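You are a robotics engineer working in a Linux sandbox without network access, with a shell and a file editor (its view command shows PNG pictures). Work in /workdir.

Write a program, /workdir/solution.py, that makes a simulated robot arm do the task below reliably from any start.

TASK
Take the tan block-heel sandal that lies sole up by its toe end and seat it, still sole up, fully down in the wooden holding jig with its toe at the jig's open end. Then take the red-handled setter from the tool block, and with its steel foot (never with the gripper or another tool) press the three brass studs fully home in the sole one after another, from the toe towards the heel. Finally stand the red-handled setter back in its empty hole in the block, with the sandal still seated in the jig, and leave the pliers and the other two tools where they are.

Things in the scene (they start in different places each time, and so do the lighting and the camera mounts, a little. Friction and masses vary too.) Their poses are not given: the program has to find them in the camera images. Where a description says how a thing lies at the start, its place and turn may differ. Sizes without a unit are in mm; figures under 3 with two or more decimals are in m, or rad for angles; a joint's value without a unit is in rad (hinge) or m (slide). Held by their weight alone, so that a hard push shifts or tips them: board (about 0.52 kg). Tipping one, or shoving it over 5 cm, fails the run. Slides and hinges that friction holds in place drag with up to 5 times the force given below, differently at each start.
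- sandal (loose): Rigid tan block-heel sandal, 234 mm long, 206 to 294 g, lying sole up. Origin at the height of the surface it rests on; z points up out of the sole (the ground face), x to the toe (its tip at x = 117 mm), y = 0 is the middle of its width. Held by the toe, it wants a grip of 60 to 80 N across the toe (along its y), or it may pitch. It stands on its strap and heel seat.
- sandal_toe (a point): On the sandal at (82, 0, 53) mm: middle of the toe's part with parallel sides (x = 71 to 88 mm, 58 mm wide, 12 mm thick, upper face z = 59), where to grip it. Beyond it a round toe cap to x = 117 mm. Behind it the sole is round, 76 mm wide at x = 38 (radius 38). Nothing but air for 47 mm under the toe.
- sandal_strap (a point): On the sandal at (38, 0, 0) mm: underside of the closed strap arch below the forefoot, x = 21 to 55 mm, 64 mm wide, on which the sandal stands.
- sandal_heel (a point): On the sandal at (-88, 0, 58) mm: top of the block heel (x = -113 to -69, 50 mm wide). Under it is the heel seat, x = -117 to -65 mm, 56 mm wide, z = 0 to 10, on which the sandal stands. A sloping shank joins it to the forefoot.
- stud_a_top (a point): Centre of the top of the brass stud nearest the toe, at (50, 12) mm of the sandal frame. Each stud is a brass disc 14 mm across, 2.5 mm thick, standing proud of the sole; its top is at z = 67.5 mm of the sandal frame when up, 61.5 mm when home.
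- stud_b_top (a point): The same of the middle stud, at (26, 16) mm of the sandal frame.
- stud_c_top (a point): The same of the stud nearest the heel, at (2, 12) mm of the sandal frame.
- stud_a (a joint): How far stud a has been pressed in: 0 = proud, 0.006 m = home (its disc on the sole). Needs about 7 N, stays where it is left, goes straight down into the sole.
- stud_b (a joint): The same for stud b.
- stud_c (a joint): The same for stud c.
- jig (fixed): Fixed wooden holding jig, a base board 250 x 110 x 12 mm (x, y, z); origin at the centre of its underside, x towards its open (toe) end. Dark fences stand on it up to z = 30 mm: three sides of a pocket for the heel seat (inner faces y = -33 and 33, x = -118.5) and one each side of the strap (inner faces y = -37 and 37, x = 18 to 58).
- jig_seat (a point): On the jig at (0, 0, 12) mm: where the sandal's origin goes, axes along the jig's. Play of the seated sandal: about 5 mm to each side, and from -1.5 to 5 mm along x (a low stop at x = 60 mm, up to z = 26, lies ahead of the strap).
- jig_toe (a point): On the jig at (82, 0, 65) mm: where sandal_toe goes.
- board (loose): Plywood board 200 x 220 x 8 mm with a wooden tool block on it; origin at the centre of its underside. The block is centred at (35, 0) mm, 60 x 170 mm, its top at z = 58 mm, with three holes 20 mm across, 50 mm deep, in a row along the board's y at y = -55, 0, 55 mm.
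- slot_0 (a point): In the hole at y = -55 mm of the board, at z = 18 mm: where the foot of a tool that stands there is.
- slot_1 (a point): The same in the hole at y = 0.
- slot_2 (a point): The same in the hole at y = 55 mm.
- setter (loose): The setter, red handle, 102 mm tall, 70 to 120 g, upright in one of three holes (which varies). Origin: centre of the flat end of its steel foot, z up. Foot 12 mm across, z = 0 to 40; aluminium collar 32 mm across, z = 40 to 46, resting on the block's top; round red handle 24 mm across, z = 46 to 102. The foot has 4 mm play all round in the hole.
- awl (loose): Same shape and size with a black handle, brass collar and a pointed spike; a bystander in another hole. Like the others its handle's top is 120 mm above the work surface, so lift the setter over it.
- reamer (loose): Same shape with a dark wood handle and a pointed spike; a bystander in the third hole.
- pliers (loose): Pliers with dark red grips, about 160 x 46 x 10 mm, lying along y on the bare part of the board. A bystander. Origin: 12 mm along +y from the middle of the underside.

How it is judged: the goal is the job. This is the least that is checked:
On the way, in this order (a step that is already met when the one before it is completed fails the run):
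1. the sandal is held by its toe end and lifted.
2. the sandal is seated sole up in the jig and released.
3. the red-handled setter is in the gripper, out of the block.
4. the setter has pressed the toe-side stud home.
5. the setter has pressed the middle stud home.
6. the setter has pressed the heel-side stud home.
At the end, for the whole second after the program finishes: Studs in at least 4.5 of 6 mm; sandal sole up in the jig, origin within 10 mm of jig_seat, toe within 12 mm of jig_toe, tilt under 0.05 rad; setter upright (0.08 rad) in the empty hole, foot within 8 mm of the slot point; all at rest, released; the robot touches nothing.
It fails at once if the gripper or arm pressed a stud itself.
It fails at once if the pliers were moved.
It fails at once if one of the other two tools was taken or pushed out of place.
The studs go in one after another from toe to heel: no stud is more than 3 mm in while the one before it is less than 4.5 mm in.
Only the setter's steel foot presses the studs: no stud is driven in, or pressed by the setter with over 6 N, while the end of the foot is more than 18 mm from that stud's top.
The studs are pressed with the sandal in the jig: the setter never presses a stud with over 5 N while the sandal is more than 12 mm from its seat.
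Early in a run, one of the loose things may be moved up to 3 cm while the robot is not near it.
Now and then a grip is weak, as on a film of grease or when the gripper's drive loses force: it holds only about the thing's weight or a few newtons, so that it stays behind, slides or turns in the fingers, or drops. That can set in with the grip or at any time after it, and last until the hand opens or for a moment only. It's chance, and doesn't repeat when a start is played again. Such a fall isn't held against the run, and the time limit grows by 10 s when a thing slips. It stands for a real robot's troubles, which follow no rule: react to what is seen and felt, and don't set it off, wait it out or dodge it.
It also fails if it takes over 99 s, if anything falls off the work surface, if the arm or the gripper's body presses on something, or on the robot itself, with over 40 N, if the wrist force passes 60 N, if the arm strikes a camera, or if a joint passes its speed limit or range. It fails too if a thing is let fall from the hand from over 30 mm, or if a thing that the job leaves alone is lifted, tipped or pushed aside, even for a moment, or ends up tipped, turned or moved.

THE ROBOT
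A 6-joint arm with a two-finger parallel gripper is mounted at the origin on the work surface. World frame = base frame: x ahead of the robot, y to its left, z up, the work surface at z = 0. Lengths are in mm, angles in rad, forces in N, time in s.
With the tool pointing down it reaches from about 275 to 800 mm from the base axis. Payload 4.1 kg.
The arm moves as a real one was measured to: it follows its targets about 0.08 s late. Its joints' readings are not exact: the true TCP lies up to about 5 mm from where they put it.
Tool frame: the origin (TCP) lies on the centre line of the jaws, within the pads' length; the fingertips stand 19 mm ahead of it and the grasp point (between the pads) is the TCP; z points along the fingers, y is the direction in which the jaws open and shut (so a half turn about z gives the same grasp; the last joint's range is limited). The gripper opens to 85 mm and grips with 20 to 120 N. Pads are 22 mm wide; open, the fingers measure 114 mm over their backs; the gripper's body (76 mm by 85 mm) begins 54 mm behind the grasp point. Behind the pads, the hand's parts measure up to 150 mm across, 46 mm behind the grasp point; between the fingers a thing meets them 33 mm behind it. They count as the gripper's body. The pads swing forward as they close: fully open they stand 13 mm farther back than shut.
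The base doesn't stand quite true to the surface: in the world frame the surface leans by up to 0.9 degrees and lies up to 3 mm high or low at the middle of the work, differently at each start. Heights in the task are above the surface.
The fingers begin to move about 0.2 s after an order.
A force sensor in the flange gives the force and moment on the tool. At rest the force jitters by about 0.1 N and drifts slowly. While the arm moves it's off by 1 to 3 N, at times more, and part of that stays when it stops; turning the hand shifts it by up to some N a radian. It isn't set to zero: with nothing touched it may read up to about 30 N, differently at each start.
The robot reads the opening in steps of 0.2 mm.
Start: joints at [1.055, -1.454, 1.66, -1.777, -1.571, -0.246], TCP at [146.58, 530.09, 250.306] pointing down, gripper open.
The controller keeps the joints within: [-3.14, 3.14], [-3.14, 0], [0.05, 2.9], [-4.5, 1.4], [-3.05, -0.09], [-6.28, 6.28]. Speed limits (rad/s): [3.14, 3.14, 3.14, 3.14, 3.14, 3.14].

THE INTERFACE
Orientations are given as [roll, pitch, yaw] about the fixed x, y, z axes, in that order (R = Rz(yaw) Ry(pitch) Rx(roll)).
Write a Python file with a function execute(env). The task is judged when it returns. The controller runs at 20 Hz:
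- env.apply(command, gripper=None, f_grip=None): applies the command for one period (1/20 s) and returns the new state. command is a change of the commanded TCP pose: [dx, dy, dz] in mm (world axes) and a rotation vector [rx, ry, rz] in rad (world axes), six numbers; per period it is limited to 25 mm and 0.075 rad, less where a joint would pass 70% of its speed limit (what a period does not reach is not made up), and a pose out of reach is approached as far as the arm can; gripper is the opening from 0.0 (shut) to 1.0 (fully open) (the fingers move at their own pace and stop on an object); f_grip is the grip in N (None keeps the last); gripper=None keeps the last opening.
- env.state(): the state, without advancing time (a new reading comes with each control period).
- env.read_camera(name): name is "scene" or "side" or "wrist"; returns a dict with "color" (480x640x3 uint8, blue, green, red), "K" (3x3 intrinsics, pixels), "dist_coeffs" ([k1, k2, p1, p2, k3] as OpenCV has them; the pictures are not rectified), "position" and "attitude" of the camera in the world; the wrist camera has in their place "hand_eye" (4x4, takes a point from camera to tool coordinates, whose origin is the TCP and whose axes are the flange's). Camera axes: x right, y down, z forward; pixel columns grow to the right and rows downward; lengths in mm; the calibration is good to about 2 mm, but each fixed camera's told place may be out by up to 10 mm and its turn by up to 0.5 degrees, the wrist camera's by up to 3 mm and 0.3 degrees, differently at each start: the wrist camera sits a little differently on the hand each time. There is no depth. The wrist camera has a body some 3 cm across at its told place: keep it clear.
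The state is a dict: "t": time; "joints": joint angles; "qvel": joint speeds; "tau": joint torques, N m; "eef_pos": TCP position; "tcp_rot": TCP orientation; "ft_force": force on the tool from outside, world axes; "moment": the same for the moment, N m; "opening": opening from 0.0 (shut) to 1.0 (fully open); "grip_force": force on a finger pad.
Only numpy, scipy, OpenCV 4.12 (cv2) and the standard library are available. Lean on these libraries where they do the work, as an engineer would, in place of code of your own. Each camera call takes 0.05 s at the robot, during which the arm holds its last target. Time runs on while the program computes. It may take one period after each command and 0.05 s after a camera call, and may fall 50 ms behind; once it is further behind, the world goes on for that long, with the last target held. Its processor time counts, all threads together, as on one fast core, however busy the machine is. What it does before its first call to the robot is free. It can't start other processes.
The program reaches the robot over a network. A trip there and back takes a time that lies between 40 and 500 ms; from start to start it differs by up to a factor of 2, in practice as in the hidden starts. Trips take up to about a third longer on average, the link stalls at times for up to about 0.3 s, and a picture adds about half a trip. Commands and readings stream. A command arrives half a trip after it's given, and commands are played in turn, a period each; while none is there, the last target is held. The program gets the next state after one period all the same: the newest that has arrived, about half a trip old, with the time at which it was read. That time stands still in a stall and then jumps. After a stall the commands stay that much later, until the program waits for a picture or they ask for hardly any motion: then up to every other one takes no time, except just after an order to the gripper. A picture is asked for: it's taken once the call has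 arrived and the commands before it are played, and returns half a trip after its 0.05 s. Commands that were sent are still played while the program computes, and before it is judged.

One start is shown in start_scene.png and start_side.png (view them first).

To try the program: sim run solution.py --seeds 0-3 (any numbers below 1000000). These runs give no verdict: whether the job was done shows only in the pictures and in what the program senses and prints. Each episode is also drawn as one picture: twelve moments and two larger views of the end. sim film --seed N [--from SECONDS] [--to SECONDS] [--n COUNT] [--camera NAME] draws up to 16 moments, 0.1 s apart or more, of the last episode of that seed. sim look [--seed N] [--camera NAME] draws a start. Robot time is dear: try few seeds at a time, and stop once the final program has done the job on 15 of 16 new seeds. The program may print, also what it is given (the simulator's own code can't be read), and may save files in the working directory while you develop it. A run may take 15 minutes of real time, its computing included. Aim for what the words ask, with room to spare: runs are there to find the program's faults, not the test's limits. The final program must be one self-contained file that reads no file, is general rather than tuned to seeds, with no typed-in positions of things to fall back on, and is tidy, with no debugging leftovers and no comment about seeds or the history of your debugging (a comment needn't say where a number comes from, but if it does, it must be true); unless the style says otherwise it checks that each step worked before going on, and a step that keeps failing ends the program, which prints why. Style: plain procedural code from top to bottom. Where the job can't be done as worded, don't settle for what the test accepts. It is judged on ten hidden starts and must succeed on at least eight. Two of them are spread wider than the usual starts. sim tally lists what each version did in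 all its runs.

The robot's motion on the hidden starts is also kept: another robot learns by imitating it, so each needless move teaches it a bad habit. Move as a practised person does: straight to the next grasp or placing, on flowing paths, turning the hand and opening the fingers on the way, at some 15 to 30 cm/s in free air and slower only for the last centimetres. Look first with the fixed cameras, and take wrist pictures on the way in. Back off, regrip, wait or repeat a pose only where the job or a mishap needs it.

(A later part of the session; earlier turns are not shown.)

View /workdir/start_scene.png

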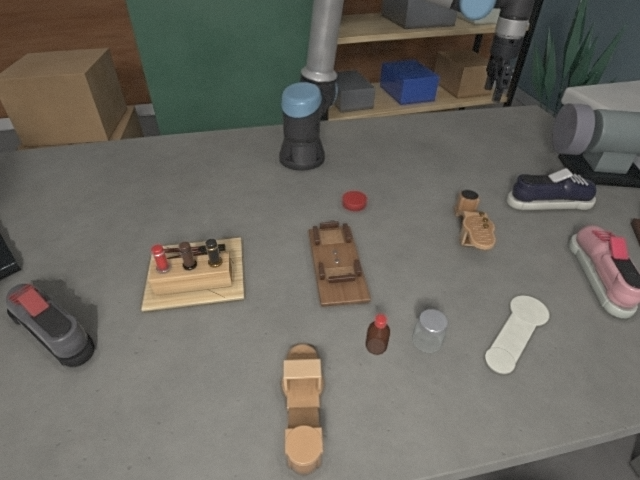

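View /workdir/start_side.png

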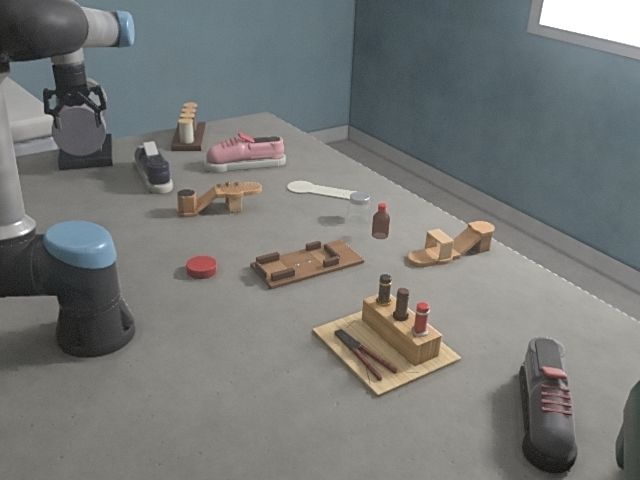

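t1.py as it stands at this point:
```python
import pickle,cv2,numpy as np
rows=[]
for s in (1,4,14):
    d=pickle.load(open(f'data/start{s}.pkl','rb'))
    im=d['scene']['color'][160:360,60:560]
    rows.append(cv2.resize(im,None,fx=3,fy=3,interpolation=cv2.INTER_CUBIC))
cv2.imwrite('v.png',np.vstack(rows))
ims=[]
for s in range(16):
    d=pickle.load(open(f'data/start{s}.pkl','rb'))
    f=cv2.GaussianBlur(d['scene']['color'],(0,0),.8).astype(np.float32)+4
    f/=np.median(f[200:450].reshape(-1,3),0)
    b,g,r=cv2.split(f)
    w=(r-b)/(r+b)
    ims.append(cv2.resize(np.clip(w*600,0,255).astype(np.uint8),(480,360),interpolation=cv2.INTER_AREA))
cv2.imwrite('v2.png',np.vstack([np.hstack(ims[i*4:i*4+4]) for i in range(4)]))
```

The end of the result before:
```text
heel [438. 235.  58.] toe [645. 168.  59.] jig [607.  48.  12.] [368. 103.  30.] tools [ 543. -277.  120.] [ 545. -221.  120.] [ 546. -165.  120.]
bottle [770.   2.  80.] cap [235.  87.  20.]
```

```bash
cd /workdir; cat > probe1.py <<'E'
import pickle, numpy as np, time
from scipy.spatial.transform import Rotation as Ro
def execute(env):
    s=env.state(); P=s['eef_pos'].copy(); R=Ro.from_euler('xyz',s['tcp_rot'])
    log=[]; pics=[]
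    def ap(c,**k):
        st=env.apply(c,**k); log.append((P.copy(),st)); return st
    def go(p,yaw,T):
        nonlocal P,R
        Rg=Ro.from_euler('xyz',[np.pi,0,yaw]); d=np.r_[np.array(p)-P,(Rg*R.inv()).as_rotvec()]
        n=int(T*20); u=np.linspace(0,1,n+1); u=10*u**3-15*u**4+6*u**5
        for k in np.diff(u):
            P=P+d[:3]*k; ap(d*k)
        R=Rg
    def pic(name):
        t0=env.state()['t']; im=env.read_camera('wrist'); s=env.state(); pics.append((name,im,s)); print(name,t0,s['t'],(s['eef_pos']-P).round(2))
    pic('start')
    go([612,179,170],-.31,2.6); pic('s1'); 
    for i in range(6): ap(np.zeros(6))
    pic('s1b')
    go([560,196,130],-.31,1); pic('s2')
    go([560,196,130],1.26,2); pic('s3')
    go([565,58,150],-.23,2); pic('j1')
    go([500,70,110],-.23,1); pic('j2')
    go([545,-221,190],-1.55,2); pic('b1')
    go([545,-221,150],-1.55,.7); pic('b2')
    go([545,-221,190],0,2); pic('b3')
    pickle.dump((pics,log),open('/workdir/data/p1.pkl','wb'))
E
sim run probe1.py --seeds 4; python3 - <<'E'
import pickle,cv2,numpy as np
pics,log=pickle.load(open('/workdir/data/p1.pkl','rb'))
ims=[p[1]['color'] for p in pics if p[0]!='s1b']
cv2.imwrite('/workdir/v.png',np.vstack([np.hstack(ims[i*3:i*3+3]) for i in range(3)]))
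np.set_printoptions(precision=2,suppress=True,linewidth=200)
for P,s in log[:80:2]: print(round(s['t'],3),P,s['eef_pos'],s['ft_force'],s['moment'])
E
```

View /workdir/v.png

```text
seed 4: ran (18.44 s)
  peaks (forces smoothed over 0.04 s; joint_speed as a share of its limit): {'wrist_N': 0.66, 'joint_speed': 0.46}
  printed:
    start 0.0 0.2417 [0.02 0.   0.01]
    s1 2.8333 3.175 [ 0.01 -0.02 -0.  ]
    s1b 3.4667 3.8167 [ 0.01 -0.    0.01]
    s2 4.8 5.3083 [-0.01  0.02  0.02]
    s3 7.3 7.6333 [ 0. -0. -0.]
    j1 9.6417 9.975 [ 0.01 -0.01  0.01]
    j2 10.9833 11.325 [0.   0.01 0.02]
    b1 13.325 13.65 [ 0.   -0.01 -0.02]
    b2 14.3667 14.7167 [-0.01  0.01 -0.02]
    b3 16.7083 17.05 [0.01 0.01 0.01]
seed 4 drawn, picture: /workdir/pics/film_19_4.png
1 run
0.275 [146.6  530.06 250.29] [146.58 530.09 250.3 ] [-10.91  -1.18  -3.28] [ 0.01  0.34 -0.13]
0.392 [147.39 529.47 250.15] [146.58 530.09 250.29] [-11.04  -1.26  -3.27] [ 0.    0.34 -0.13]
0.483 [150.13 527.4  249.68] [146.59 530.09 250.31] [-10.85  -1.08  -3.21] [ 0.    0.35 -0.13]
0.583 [155.75 523.16 248.71] [146.8  529.94 250.28] [-11.05  -0.83  -3.41] [ 0.04  0.37 -0.12]
0.675 [164.87 516.28 247.14] [147.83 529.14 250.09] [-10.75   0.13  -2.75] [ 0.05  0.37 -0.12]
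0.783 [177.83 506.51 244.9 ] [151.4  526.43 249.44] [-10.27  -0.5   -3.08] [ 0.05  0.37 -0.11]
0.883 [194.75 493.74 241.98] [157.85 521.59 248.35] [-10.86   0.67  -3.32] [ 0.08  0.39 -0.12]
0.975 [215.53 478.07 238.4 ] [166.88 514.81 246.82] [-11.09  -0.6   -3.44] [ 0.08  0.4  -0.12]
1.067 [239.88 459.7  234.2 ] [179.16 505.58 244.7 ] [-10.39   1.17  -1.65] [ 0.08  0.39 -0.12]
1.192 [267.36 438.97 229.46] [201.25 489.   240.91] [-12.15   1.23  -3.89] [ 0.1   0.4  -0.13]
1.283 [297.42 416.3  224.27] [221.24 473.99 237.48] [-11.94   1.43  -2.79] [ 0.1   0.41 -0.13]
1.383 [329.38 392.19 218.76] [246.33 455.14 233.18] [-10.53   1.88  -4.96] [ 0.1   0.39 -0.13]
1.492 [362.52 367.19 213.04] [276.89 432.16 227.92] [-10.83   1.69  -6.06] [ 0.12  0.38 -0.14]
1.583 [396.05 341.9  207.25] [304.94 411.05 223.08] [-11.6    1.04  -3.46] [ 0.11  0.37 -0.14]
1.683 [429.19 316.9  201.54] [337.21 386.81 217.53] [-12.03   2.16  -3.48] [ 0.11  0.35 -0.14]
1.775 [461.15 292.79 196.02] [367.6  363.84 212.27] [-10.88   2.1   -3.52] [ 0.12  0.34 -0.14]
1.883 [491.21 270.12 190.84] [403.81 336.51 206.02] [-10.     3.43  -2.5 ] [ 0.11  0.31 -0.14]
1.983 [518.69 249.38 186.1 ] [436.66 311.7  200.37] [-9.73  4.34 -2.11] [ 0.15  0.26 -0.13]
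2.083 [543.04 231.02 181.9 ] [468.18 287.88 194.95] [-10.12   4.28  -2.33] [ 0.14  0.26 -0.12]
2.192 [563.82 215.34 178.31] [499.96 263.81 189.42] [-10.39   4.35  -2.77] [ 0.14  0.25 -0.13]
2.283 [580.74 202.58 175.39] [524.35 245.33 185.17] [-10.57   4.95  -2.72] [ 0.13  0.24 -0.13]
2.383 [593.7  192.8  173.16] [547.87 227.5  181.08] [-8.88  4.61 -4.14] [ 0.14  0.2  -0.11]
2.483 [602.82 185.93 171.58] [567.73 212.44 177.62] [-9.17  4.86 -3.07] [ 0.15  0.18 -0.12]
2.583 [608.44 181.69 170.61] [583.73 200.32 174.82] [-8.99  5.5  -3.19] [ 0.15  0.17 -0.11]
2.683 [611.18 179.62 170.14] [595.8  191.17 172.74] [-9.54  6.4  -2.41] [ 0.15  0.2  -0.11]
2.783 [611.97 179.02 170.01] [604.1  184.89 171.29] [-9.29  5.58 -2.86] [ 0.14  0.18 -0.11]
3.217 [612. 179. 170.] [612.01 179.   169.98] [-9.41  6.25 -2.89] [ 0.2   0.24 -0.1 ]
3.308 [612. 179. 170.] [612.01 179.01 170.  ] [-9.47  6.02 -2.93] [ 0.2   0.24 -0.1 ]
3.417 [612. 179. 170.] [612.01 179.01 170.  ] [-9.53  6.12 -2.96] [ 0.19  0.24 -0.1 ]
3.858 [611.94 179.02 169.95] [612.02 179.   170.01] [-9.25  6.08 -2.98] [ 0.19  0.24 -0.11]
3.958 [610.62 179.45 168.94] [612.01 179.   170.01] [-9.25  6.01 -2.94] [ 0.19  0.24 -0.1 ]
3.967 [606.62 180.76 165.86] [612. 179. 170.] [-9.24  6.12 -2.93] [ 0.19  0.23 -0.1 ]
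3.967 [599.77 183.   160.59] [612. 179. 170.] [-9.24  6.12 -2.93] [ 0.19  0.23 -0.1 ]
4.267 [590.84 185.92 153.73] [611.56 179.15 169.68] [-9.09  5.89 -2.95] [ 0.18  0.24 -0.1 ]
4.358 [581.16 189.08 146.27] [611.23 179.25 169.42] [-8.72  5.87 -2.69] [ 0.17  0.19 -0.1 ]
4.458 [572.23 192.   139.41] [608.53 180.13 167.31] [-8.59  6.03 -3.17] [ 0.19  0.17 -0.1 ]
4.558 [565.38 194.24 134.14] [602.92 181.96 162.97] [-8.69  7.18 -3.46] [ 0.2   0.19 -0.1 ]
4.667 [561.38 195.55 131.06] [594.12 184.85 156.21] [-8.25  6.76 -3.36] [ 0.19  0.2  -0.1 ]
4.758 [560.06 195.98 130.05] [585.45 187.71 149.53] [-8.28  5.26 -2.59] [ 0.19  0.22 -0.1 ]
5.35 [560. 196. 130.] [560.   196.02 130.02] [-8.44  5.98 -2.78] [ 0.19  0.21 -0.1 ]
```

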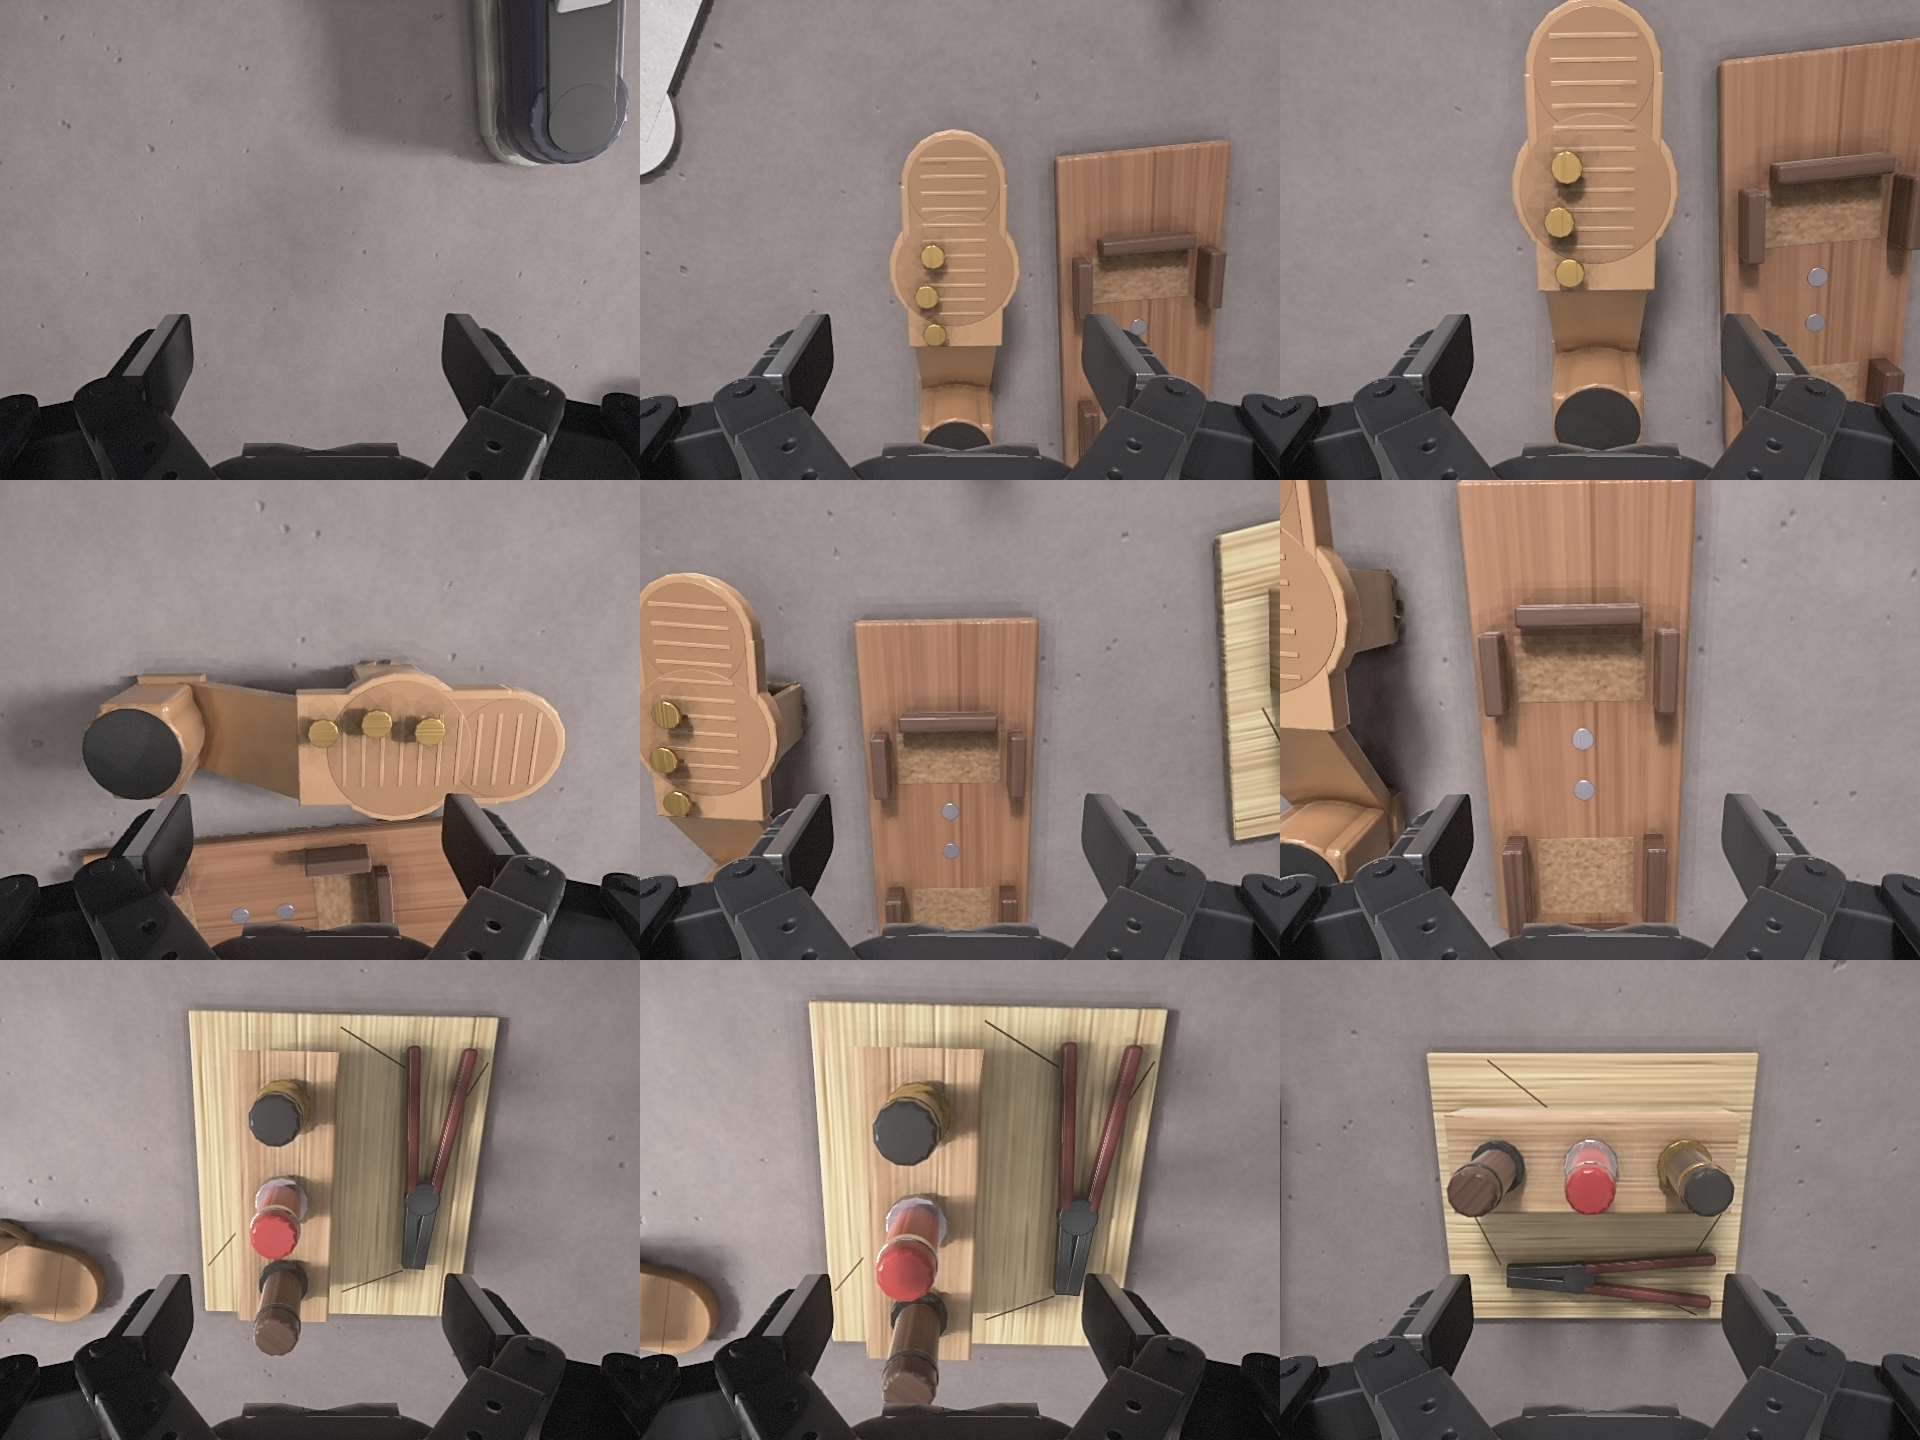

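```bash
cd /workdir; cat > t3.py <<'E'
import pickle,cv2,numpy as np
from scipy.spatial.transform import Rotation as Ro
pics,log=pickle.load(open('data/p1.pkl','rb'))
D={p[0]:p for p in pics}
def rect(name,c,yaw,z,w=280,h=130,s=4):
    _,im,st=D[name]
    T=np.eye(4);T[:3,:3]=Ro.from_euler('xyz',st['tcp_rot']).as_matrix();T[:3,3]=st['eef_pos']
    T=np.linalg.inv(T@im['hand_eye'])
    X,Y=np.meshgrid(np.arange(w*s)/s-w/2,h/2-np.arange(h*s)/s)
    P=np.stack([c[0]+X*np.cos(yaw)-Y*np.sin(yaw),c[1]+X*np.sin(yaw)+Y*np.cos(yaw),X*0+z],-1).reshape(-1,3)@T[:3,:3].T+T[:3,3]
    uv=cv2.projectPoints(P,np.zeros(3),np.zeros(3),im['K'],im['dist_coeffs'])[0].reshape(h*s,w*s,2).astype(np.float32)
    o=cv2.remap(im['color'],uv,None,cv2.INTER_CUBIC)
    for x in range(-140,141,20): cv2.line(o,((x+w//2)*s,0),((x+w//2)*s,15),(0,255,0)); cv2.putText(o,str(x),((x+w//2)*s,28),0,.4,(0,255,0))
    return o
cv2.imwrite('v.png',np.vstack([rect('s3',(535,203),-.31,59),rect('s2',(535,203),-.31,59),rect('j2',(485,76),-.23,30)]))
a=[cv2.resize(D['b2'][1]['color'][200:400,180:380],None,fx=3,fy=3,interpolation=cv2.INTER_CUBIC),cv2.resize(D['b3'][1]['color'][120:320,210:410],None,fx=3,fy=3,interpolation=cv2.INTER_CUBIC),cv2.resize(D['start'][1]['color'][290:410,90:210],None,fx=5,fy=5,interpolation=cv2.INTER_CUBIC)]
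cv2.imwrite('v2.png',np.hstack(a))
E
python3 t3.py
```

View /workdir/v.png

View /workdir/v2.png

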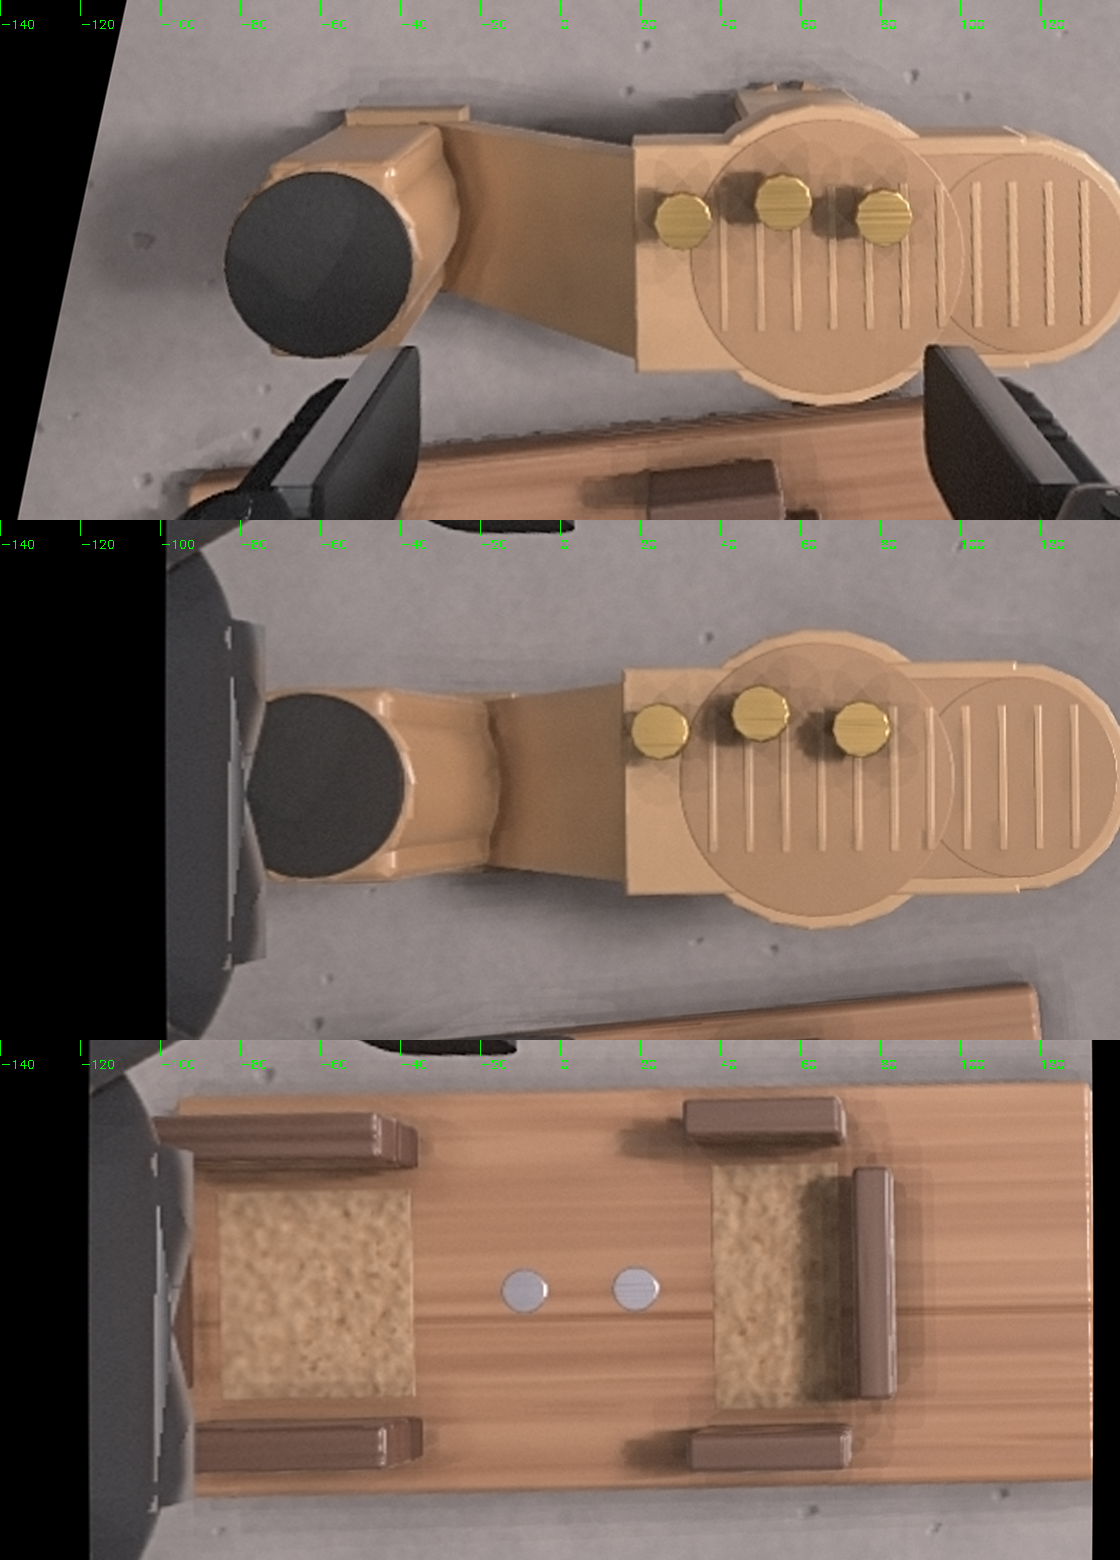

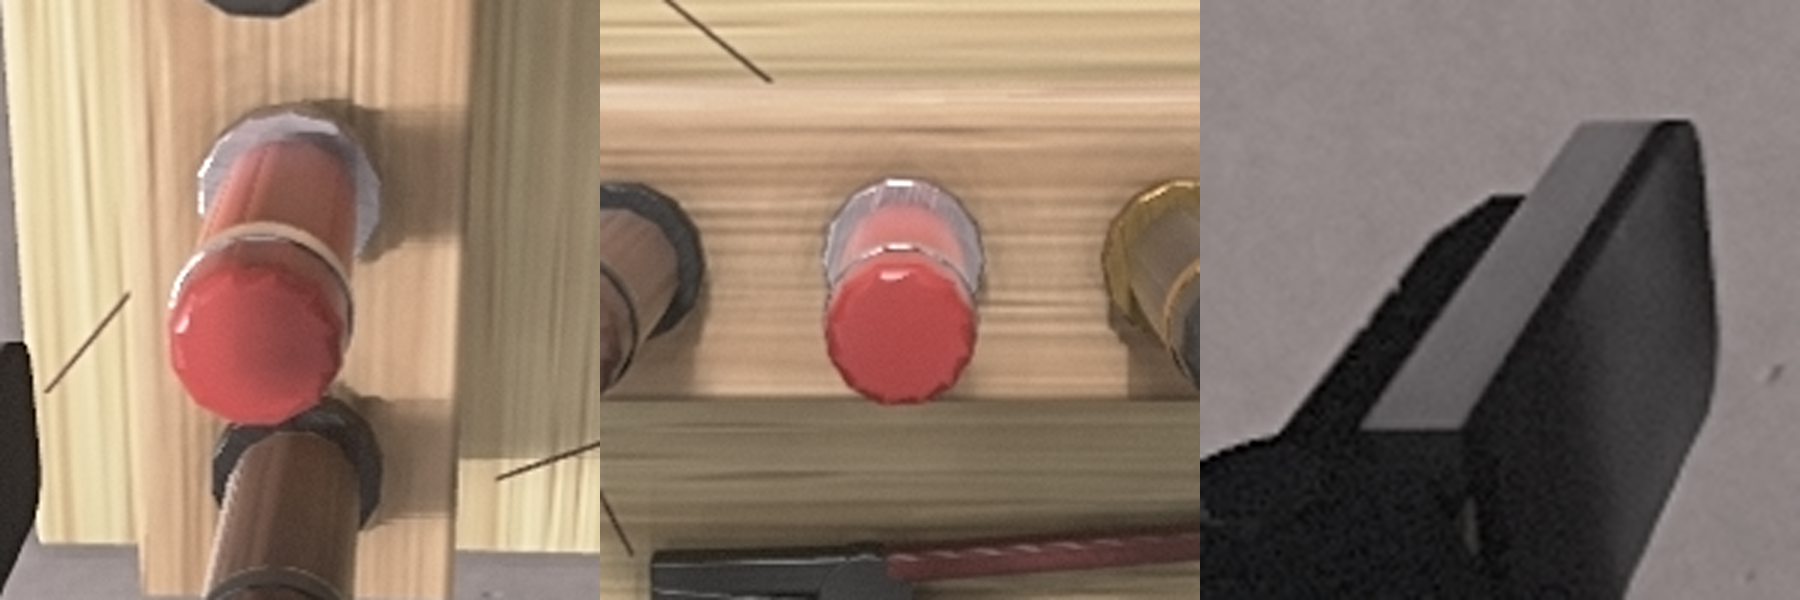

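```bash
cd /workdir; cat > a_vision.py <<'E'
"""Seat a sandal in its jig, press its three studs home with the setter, put the setter back.

Lengths are in mm, angles in rad, forces in N. Poses are 4x4 matrices.
Things are found by matching shape models to the pictures: roughly with a fixed camera,
exactly with the wrist camera on the way in.
"""
import cv2
import numpy as np
from scipy.ndimage import gaussian_filter1d, uniform_filter1d
from scipy.spatial.transform import Rotation, Slerp

cv2.setNumThreads(1)


class Failure(Exception):
    """A step could not be done."""


# ---------------------------------------------------------------- poses

def pose(xyz=(0, 0, 0), rpy=(0, 0, 0)):
    T = np.eye(4)
    T[:3, :3] = Rotation.from_euler("xyz", rpy).as_matrix()
    T[:3, 3] = xyz
    return T


def transform(T, points):
    return np.asarray(points, float) @ T[:3, :3].T + T[:3, 3]


def shifted(T, offset):
    return pose(offset) @ T


def raised(T, dz):
    return shifted(T, (0, 0, dz))


def twist(T):
    """Translation and rotation vector of a pose."""
    return np.r_[T[:3, 3], Rotation.from_matrix(T[:3, :3]).as_rotvec()]


def from_twist(v):
    T = pose(v[:3])
    T[:3, :3] = Rotation.from_rotvec(v[3:]).as_matrix()
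    return T


def between(A, B):
    """Pose B in the frame of pose A."""
    return np.linalg.inv(A) @ B


def turn_between(A, B):
    return np.linalg.norm(twist(between(A, B))[3:])


def yaw_of(T):
    return np.arctan2(T[1, 0], T[0, 0])


def tilt_of(T):
    return np.arccos(np.clip(T[2, 2], -1, 1))


# ---------------------------------------------------------------- shape models
# A model is a list of convex parts: (vertices, BGR colour with the bench's grey at 128).

def box(x0, x1, y0, y1, z0, z1):
    return np.array([(x, y, z) for x in (x0, x1) for y in (y0, y1) for z in (z0, z1)], float)


def disc(x, y, radius, z0, z1):
    angles = np.linspace(0, 2 * np.pi, 20, endpoint=False)
    return np.array([(x + radius * np.cos(a), y + radius * np.sin(a), z)
                     for a in angles for z in (z0, z1)])


GREY, BLACK, STEEL = (128, 128, 128), (45, 45, 45), (165, 160, 155)
TAN, BRASS, RED = (105, 145, 180), (60, 130, 150), (65, 65, 170)
TEAK, WALNUT, CORK = (92, 118, 155), (66, 72, 92), (88, 122, 148)
PLY, PINE = (130, 180, 195), (122, 162, 192)

STUDS = np.array([(50, 12, 67.5), (26, 16, 67.5), (2, 12, 67.5)])
STUD_TRAVEL = 6.0
SLOTS = np.array([(35, y, 18) for y in (-55, 0, 55)], float)

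SANDAL = [(box(-117, -65, -28, 28, 0, 10), TAN),
          (box(-111, -71, -24, 24, 10, 56), TAN),
          (disc(-91, 0, 23.5, 57, 59.5), BLACK),
          (np.r_[box(-72, -66, -25, 25, 1, 10), box(-12, -6, -25, 25, 47, 56)], TAN),
          (box(21, 55, -32, 32, 0, 5), TAN),
          (box(21, 55, -32, -28, 0, 47), TAN),
          (box(21, 55, 28, 32, 0, 47), TAN),
          (np.r_[box(-10, 88, -29, 29, 47, 59), disc(88, 0, 29, 47, 59)], TAN),
          (disc(38, 0, 38, 47, 59), TAN)]
SANDAL += [(disc(x, y, 7, z - 2.5, z), BRASS) for x, y, z in STUDS]

JIG = [(box(-125, 125, -55, 55, 0, 11.5), TEAK),
       (box(-115, -67, -28, 28, 12, 12.2), CORK),
       (box(21, 55, -32, 32, 12, 12.2), CORK),
       (box(-128, -118.5, -30, 30, 12, 29.5), WALNUT),
       (box(-118, -60, -43, -33, 12, 29.5), WALNUT),
       (box(-118, -60, 33, 43, 12, 29.5), WALNUT),
       (box(18, 58, -47, -37, 12, 29.5), WALNUT),
       (box(18, 58, 37, 47, 12, 29.5), WALNUT),
       (box(60, 68, -29, 29, 12, 25.5), WALNUT)]

BOARD = [(box(-100, 100, -110, 110, 0, 8), PLY),
         (box(5, 65, -85, 85, 8, 58), PINE)]

SETTER = [(disc(0, 0, 6, 0, 40), STEEL),
          (disc(0, 0, 15.8, 40, 46), STEEL),
          (disc(0, 0, 11.9, 46, 101), RED)]

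# The pads of the open gripper, in the tool frame.
PADS = [(box(-11, 11, 42.5, 49.5, -31, 6), BLACK), (box(-11, 11, -49.5, -42.5, -31, 6), BLACK)]


def tool_handles(slots):
    return [(disc(x, y, 12.5, 58, 120), BLACK) for x, y, _ in slots]


def hand_outline(opening):
    """Convex pieces, in the tool frame, that cover what the wrist camera sees of the hand."""
    gap, tip = 42.5 * opening, 19 - 13 * opening ** 2
    pieces = [box(-30, 40, -34, 34, -70, -52)]
    for side in (np.array([1, 1, 1]), np.array([1, -1, 1])):
        pieces.append(side * box(-12, 12.5, gap - 1, gap + 16, tip - 40, tip + 1))
        pieces.append(side * np.r_[box(-18, 21, gap - 2, gap + 28, tip - 50, tip - 36),
                                   box(-20, 22, 5, 75, -70, -50)])
    return pieces


# ---------------------------------------------------------------- pictures

def make_view(shot, camera, hand=None, opening=1.0):
    """A rectified, white-balanced picture with its camera's pose and a mask of the hand."""
    maps = cv2.initUndistortRectifyMap(shot["K"], shot["dist_coeffs"], None, shot["K"],
                                       (640, 480), cv2.CV_16SC2)
    image = cv2.remap(shot["color"], *maps, cv2.INTER_LINEAR, borderMode=cv2.BORDER_REPLICATE)
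    image = cv2.GaussianBlur(image.astype(np.float32), (0, 0), 0.7)
    few = image[::8, ::8].reshape(-1, 3)
    bench = few[(np.ptp(few, axis=1) < 0.2 * few.max(axis=1)) & (few.mean(axis=1) > 0.8 * np.median(few))]
    image = cv2.transform(image, np.diag(128 / np.median(bench, axis=0)))
    view = {"image": image, "K": shot["K"], "camera": camera, "from_world": np.linalg.inv(camera),
            "hidden": np.zeros((480, 640), np.uint8)}
    cv2.rectangle(view["hidden"], (0, 0), (639, 479), 1, 8)
    if hand is not None:
        for piece in hand_outline(opening):
            outline = cv2.convexHull(project(view, transform(hand, piece)).astype(np.int32))
            cv2.fillConvexPoly(view["hidden"], outline, 1)
    return view


def project(view, points):
    p = transform(view["from_world"], points) @ view["K"].T
    return p[..., :2] / np.maximum(p[..., 2:], 10.0)


def back_project(view, pixel, z):
    """The point at height z that is seen at a pixel."""
    ray = view["camera"][:3, :3] @ np.linalg.solve(view["K"], [pixel[0], pixel[1], 1.0])
    return view["camera"][:3, 3] + ray * (z - view["camera"][2, 3]) / ray[2]


def sample(image, pixels, interpolation=cv2.INTER_LINEAR):
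    return cv2.remap(image, pixels.astype(np.float32), None, interpolation,
                     borderMode=cv2.BORDER_REPLICATE)


def warmth(image):
    """0 for grey things, 1 for wood, leather and red."""
    blue, red = image[..., 0], image[..., 2]
    return np.clip(((red - blue) / (red + blue + 20) - 0.04) / 0.07, 0, 1)


def redness(image):
    green, red = image[..., 1], image[..., 2]
    return (red - green) / (red + green + 40)


def draw_parts(view, things):
    """Paint (model, pose) pairs from the bottom up.

    Returns the picture of part numbers (0 for the bench), the parts' colours, and each part's outline.
    """
    parts = [(transform(T, vertices), colour) for model, T in things for vertices, colour in model]
    labels = np.zeros((480, 640), np.uint8)
    outlines = [None] * len(parts)
    for i in sorted(range(len(parts)), key=lambda i: parts[i][0][:, 2].max()):
        pixels = project(view, parts[i][0]).clip(-2000, 2000).astype(np.float32)
        order = cv2.convexHull(pixels, returnPoints=False)[:, 0]
        outlines[i] = order, pixels[order]
        cv2.fillConvexPoly(labels, np.rint(pixels[order] * 16).astype(np.int32), i + 1, shift=4)
    return labels, np.array([GREY] + [colour for _, colour in parts], np.float32), outlines


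# Brightness, which shadows change, counts for less than the two colour differences.
OPPONENT = np.array([[0.13, 0.13, 0.13], [-1, 0, 1], [0, -1, 1]], np.float32).T


def visible_edges(view, model, T, others):
    """Points on the model's visible outlines: place in the model, outward normal, colour step."""
    labels, colours, outlines = draw_parts(view, [(model, T)] + list(others))
    spacing = 4.0 if view["hidden"][470, 320] else 2.0
    points, normals, owners = [], [], []
    for i, (vertices, _) in enumerate(model):
        order, corners = outlines[i]
        sides = np.roll(corners, -1, axis=0) - corners
        lengths = np.linalg.norm(sides, axis=1) + 1e-6
        ends = np.cumsum(lengths)
        along = np.arange(spacing / 2, ends[-1], spacing)
        k = np.searchsorted(ends, along)
        share = (1 - (ends[k] - along) / lengths[k])[:, None]
        points.append(vertices[order[k]] * (1 - share) + vertices[np.roll(order, -1)[k]] * share)
        normals.append(sides[k, ::-1] * (1, -1) / lengths[k, None])
        owners.append(np.full(len(k), i + 1))
    points, normals, owners = map(np.concatenate, (points, normals, owners))
    across = project(view, transform(T, points))[:, None] + normals[:, None] * [[-1.5], [2.0]]
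    inside, outside = sample(labels, across, cv2.INTER_NEAREST).T
    step = (colours[outside] - colours[inside]) @ OPPONENT
    keep = ((inside == owners) & (np.linalg.norm(step, axis=1) > 12)
            & ~sample(view["hidden"], across, cv2.INTER_NEAREST).any(axis=1))
    return points[keep], normals[keep], step[keep]


def match_edges(view, pixels, normals, steps, reach):
    """How far along its normal each edge is found, and how clearly (0 to 1)."""
    offsets = np.arange(-reach - 2, reach + 3)
    profile = sample(view["image"], pixels[:, None] + normals[:, None] * offsets[:, None]) @ OPPONENT
    change = profile[:, 2:] - profile[:, :-2]
    size = np.linalg.norm(steps, axis=1, keepdims=True)
    response = np.einsum("nkc,nc->nk", change, steps / size) / size
    response *= np.clip(response * size / (np.linalg.norm(change, axis=2) + 1e-6), 0, 1)
    preference = 1 - 0.4 * (offsets[2:-2] / reach) ** 2
    best = np.argmax(response[:, 1:-1] * preference, axis=1) + 1
    before, peak, after = (response[np.arange(len(best)), best + i] for i in (-1, 0, 1))
    fraction = np.clip(0.5 * (after - before) / np.maximum(2 * peak - before - after, 1e-6), -0.5, 0.5)
    return offsets[best + 1] + fraction, np.clip((peak - 0.06) / 0.2, 0, 1)


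def fit(view, model, guess, spread, others=(), reaches=(12, 7, 4, 3), start=None):
    """Pull a model's outlines onto the picture's edges.

    spread is how far the pose may be from the guess, along and about the model's axes.
    Returns the pose and the share of the outlines that was found.
    """
    T = guess if start is None else start
    stiffness = np.diag(1 / np.square(spread))
    quality = 0.0
    for reach in reaches:
        points, normals, steps = visible_edges(view, model, T, others)
        if len(points) < 12:
            return T, 0.0
        pixels = project(view, transform(T, points))
        offsets, clarity = match_edges(view, pixels, normals, steps, reach)
        nudges = np.diag([0.1] * 3 + [0.001] * 3)
        J = np.array([((project(view, transform(T @ from_twist(n), points)) - pixels) * normals).sum(axis=1)
                      / n.sum() for n in nudges]).T
        strayed, move = twist(between(guess, T)), np.zeros(6)
        for scale in (reach, reach / 2, reach / 4, reach / 4):
            weights = 0.25 * clarity / (1 + ((offsets - J @ move) / scale) ** 2) ** 2 / max(1, reach / 4) ** 2
            move = np.linalg.solve(J.T * weights @ J + stiffness, J.T * weights @ offsets - stiffness @ strayed)
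        T = T @ from_twist(move)
        quality = np.mean(clarity * (np.abs(offsets - J @ move) < 1.3))
    return T, quality


def search(view, evidence, model, guesses, radius, shrink):
    """Slide the model's silhouette, in each guessed pose, over a picture of where it could be.

    radius is in pixels. Returns (score, pose) pairs, the best first; a perfect match scores 1.
    """
    small = cv2.resize(evidence, None, fx=1 / shrink, fy=1 / shrink, interpolation=cv2.INTER_AREA)
    margin, r = 200, int(radius / shrink)
    small = cv2.copyMakeBorder(small, *[margin] * 4, cv2.BORDER_CONSTANT, value=0.3)
    found = []
    for T in guesses:
        parts = [transform(T, vertices) for vertices, _ in model]
        outlines = [(project(view, p) + 0.5) / shrink - 0.5 + margin for p in parts]
        low = np.concatenate(outlines).min(axis=0).astype(int) - 4
        high = np.concatenate(outlines).max(axis=0).astype(int) + 5
        if (low < r).any() or (high + r > small.shape[::-1]).any():
            continue
        shape = np.zeros((high - low)[::-1], np.float32)
        for outline in outlines:
            cv2.fillConvexPoly(shape, cv2.convexHull(np.rint((outline - low) * 16).astype(np.int32)), 1, shift=4)
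        rim = cv2.dilate(shape, np.ones((5, 5))) - shape
        window = small[low[1] - r:high[1] + r, low[0] - r:high[0] + r]
        scores = cv2.matchTemplate(window, shape / shape.sum() - rim / rim.sum(), cv2.TM_CCORR)
        _, score, _, where = cv2.minMaxLoc(scores)
        middle = np.concatenate(parts).mean(axis=0)
        moved = back_project(view, project(view, middle) + (np.array(where) - r) * shrink, middle[2])
        found.append((score, shifted(T, moved - middle)))
    return sorted(found, key=lambda pair: -pair[0])


ON_BENCH = (30, 30, 3, 0.012, 0.012, 0.3)
FLAT = (30, 30, 0.1, 0.001, 0.001, 0.3)


def best_fit(view, model, candidates, spread, count, others=(), reaches=(6, 4, 3)):
    """Refine the first few candidates of a search; returns the best pose and its quality."""
    fits = [fit(view, model, T, spread, others, reaches) for _, T in candidates[:count]]
    return max(fits, key=lambda pair: pair[1], default=(None, 0.0))


def blobs(view, evidence, z, least_area):
    """Where the patches of evidence that are within the arm's reach lie."""
    _, _, stats, centres = cv2.connectedComponentsWithStats((evidence > 0.5).astype(np.uint8))
    places = [back_project(view, c, z) for s, c in zip(stats[1:], centres[1:]) if s[4] > least_area]
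    return [p for p in places if 230 < np.hypot(p[0], p[1]) < 830 and p[0] > -100]


def survey(view, model):
    """Find a thing that stands anywhere on the bench in a fixed camera's picture."""
    evidence = warmth(view["image"])
    yaws = np.linspace(-np.pi, np.pi, 24, endpoint=False)
    guesses = [pose((p[0], p[1], 0), (0, 0, yaw)) for p in blobs(view, evidence, 25, 700) for yaw in yaws]
    return best_fit(view, model, search(view, evidence, model, guesses, 60, 3), FLAT, 6)
E
cat > dev.py <<'E'
import pickle,cv2,numpy as np,time
def overlay(S,view,things,base=None,sc=1):
    im=np.clip(view['image'],0,255).astype(np.uint8) if base is None else base
    if base is None:
        im[view['hidden']>0]=im[view['hidden']>0]//2+np.array([60,0,0],np.uint8)
        im=cv2.resize(im,None,fx=sc,fy=sc,interpolation=cv2.INTER_CUBIC)
    for i,(m,T) in enumerate(things):
        if T is None: continue
        p,n,s=S.visible_edges(view,m,T,[t for j,t in enumerate(things) if j!=i and t[1] is not None])
        if len(p)==0: continue
        px=S.project(view,S.transform(T,p)); o,c=S.match_edges(view,px,n,s,3)
        for q,oo,cc in zip(px,o,c):
            q=np.rint((q+.5)*sc-.5).astype(int)
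            cv2.rectangle(im,tuple(q),tuple(q+(sc>1)),(0,255,0) if abs(oo)<1.3 and cc>.5 else (255,0,255))
    return im
def sheet(ims,n,f):
    ims=list(ims)
    while len(ims)%n: ims.append(ims[0]*0)
    cv2.imwrite(f,np.vstack([np.hstack(ims[i:i+n]) for i in range(0,len(ims),n)]))
def fmt(S,T):
    from scipy.spatial.transform import Rotation as Ro
    return '%7.1f %7.1f %6.1f | %6.3f %6.3f %6.3f'%(*T[:3,3],*Ro.from_matrix(T[:3,:3]).as_euler('xyz'))
E
cat > t4.py <<'E'
from dev import *
import a_vision as S
ims=[]
for s in range(16):
    d=pickle.load(open(f'data/start{s}.pkl','rb'))['scene']
    t=time.process_time()
    v=S.make_view(d,S.pose(d['position'],d['attitude']))
    ms=(S.SANDAL,S.JIG,S.BOARD+S.tool_handles(S.SLOTS))
    r=[S.survey(v,m) for m in ms]
    print(s,'%.2f'%(time.process_time()-t),' '.join('(%4.0f %4.0f %5.2f q%.2f)'%(T[0,3],T[1,3],S.yaw_of(T),q) for T,q in r))
    ims.append(overlay(S,v,[(m,x[0]) for m,x in zip(ms,r)])[130:380,60:560])
sheet(ims,4,'v.png')
E
OMP_NUM_THREADS=1 python3 t4.py
```

View /workdir/v.png

```text
0 0.85 ( 531  188 -0.85 q0.49) ( 483  -64 -0.18 q0.52) ( 377 -375 -0.52 q0.45)
1 0.96 ( 495  417  0.12 q0.57) ( 614  -88 -0.45 q0.62) ( 520 -406 -0.36 q0.58)
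2 0.84 ( 405  394 -0.01 q0.54) ( 399  146  0.03 q0.64) ( 494 -165  0.17 q0.54)
3 0.96 ( 499  227 -0.10 q0.51) ( 455   30 -0.41 q0.37) ( 462 -301 -0.17 q0.34)
4 0.91 ( 527  205 -0.31 q0.60) ( 482   76 -0.22 q0.48) ( 511 -223 -0.02 q0.41)
5 1.02 ( 550  307 -0.01 q0.63) ( 509  -19 -0.47 q0.66) ( 484 -288 -0.30 q0.45)
6 0.75 ( 561  213 -0.57 q0.60) ( 508    4 -0.10 q0.50) ( 498 -343  0.18 q0.30)
7 1.19 ( 467  257 -0.56 q0.55) ( 419   39 -0.11 q0.42) ( 375 -315 -0.37 q0.46)
8 0.92 ( 435  349  0.27 q0.45) ( 562  -67 -0.04 q0.43) ( 532 -366 -0.05 q0.39)
9 1.01 ( 393  356  0.50 q0.66) ( 530   65  0.39 q0.82) ( 548 -291 -0.02 q0.65)
10 0.94 ( 420  361  0.17 q0.58) ( 492   55  0.62 q0.82) ( 608 -166  0.37 q0.53)
11 1.04 ( 455  194 -1.06 q0.63) ( 486  -62 -0.70 q0.71) ( 399 -407 -0.45 q0.62)
12 1.03 ( 538  342 -0.23 q0.43) ( 542   90 -0.34 q0.38) ( 570 -174 -0.07 q0.40)
13 0.83 ( 447  292 -0.32 q0.62) ( 487  -22 -0.38 q0.56) ( 548 -352  0.09 q0.43)
14 0.82 ( 576  260  0.10 q0.45) ( 417  114  0.05 q0.52) ( 394 -196 -0.25 q0.36)
15 1.05 ( 478  304 -0.26 q0.63) ( 632  -39 -0.29 q0.53) ( 596 -279  0.00 q0.32)
```

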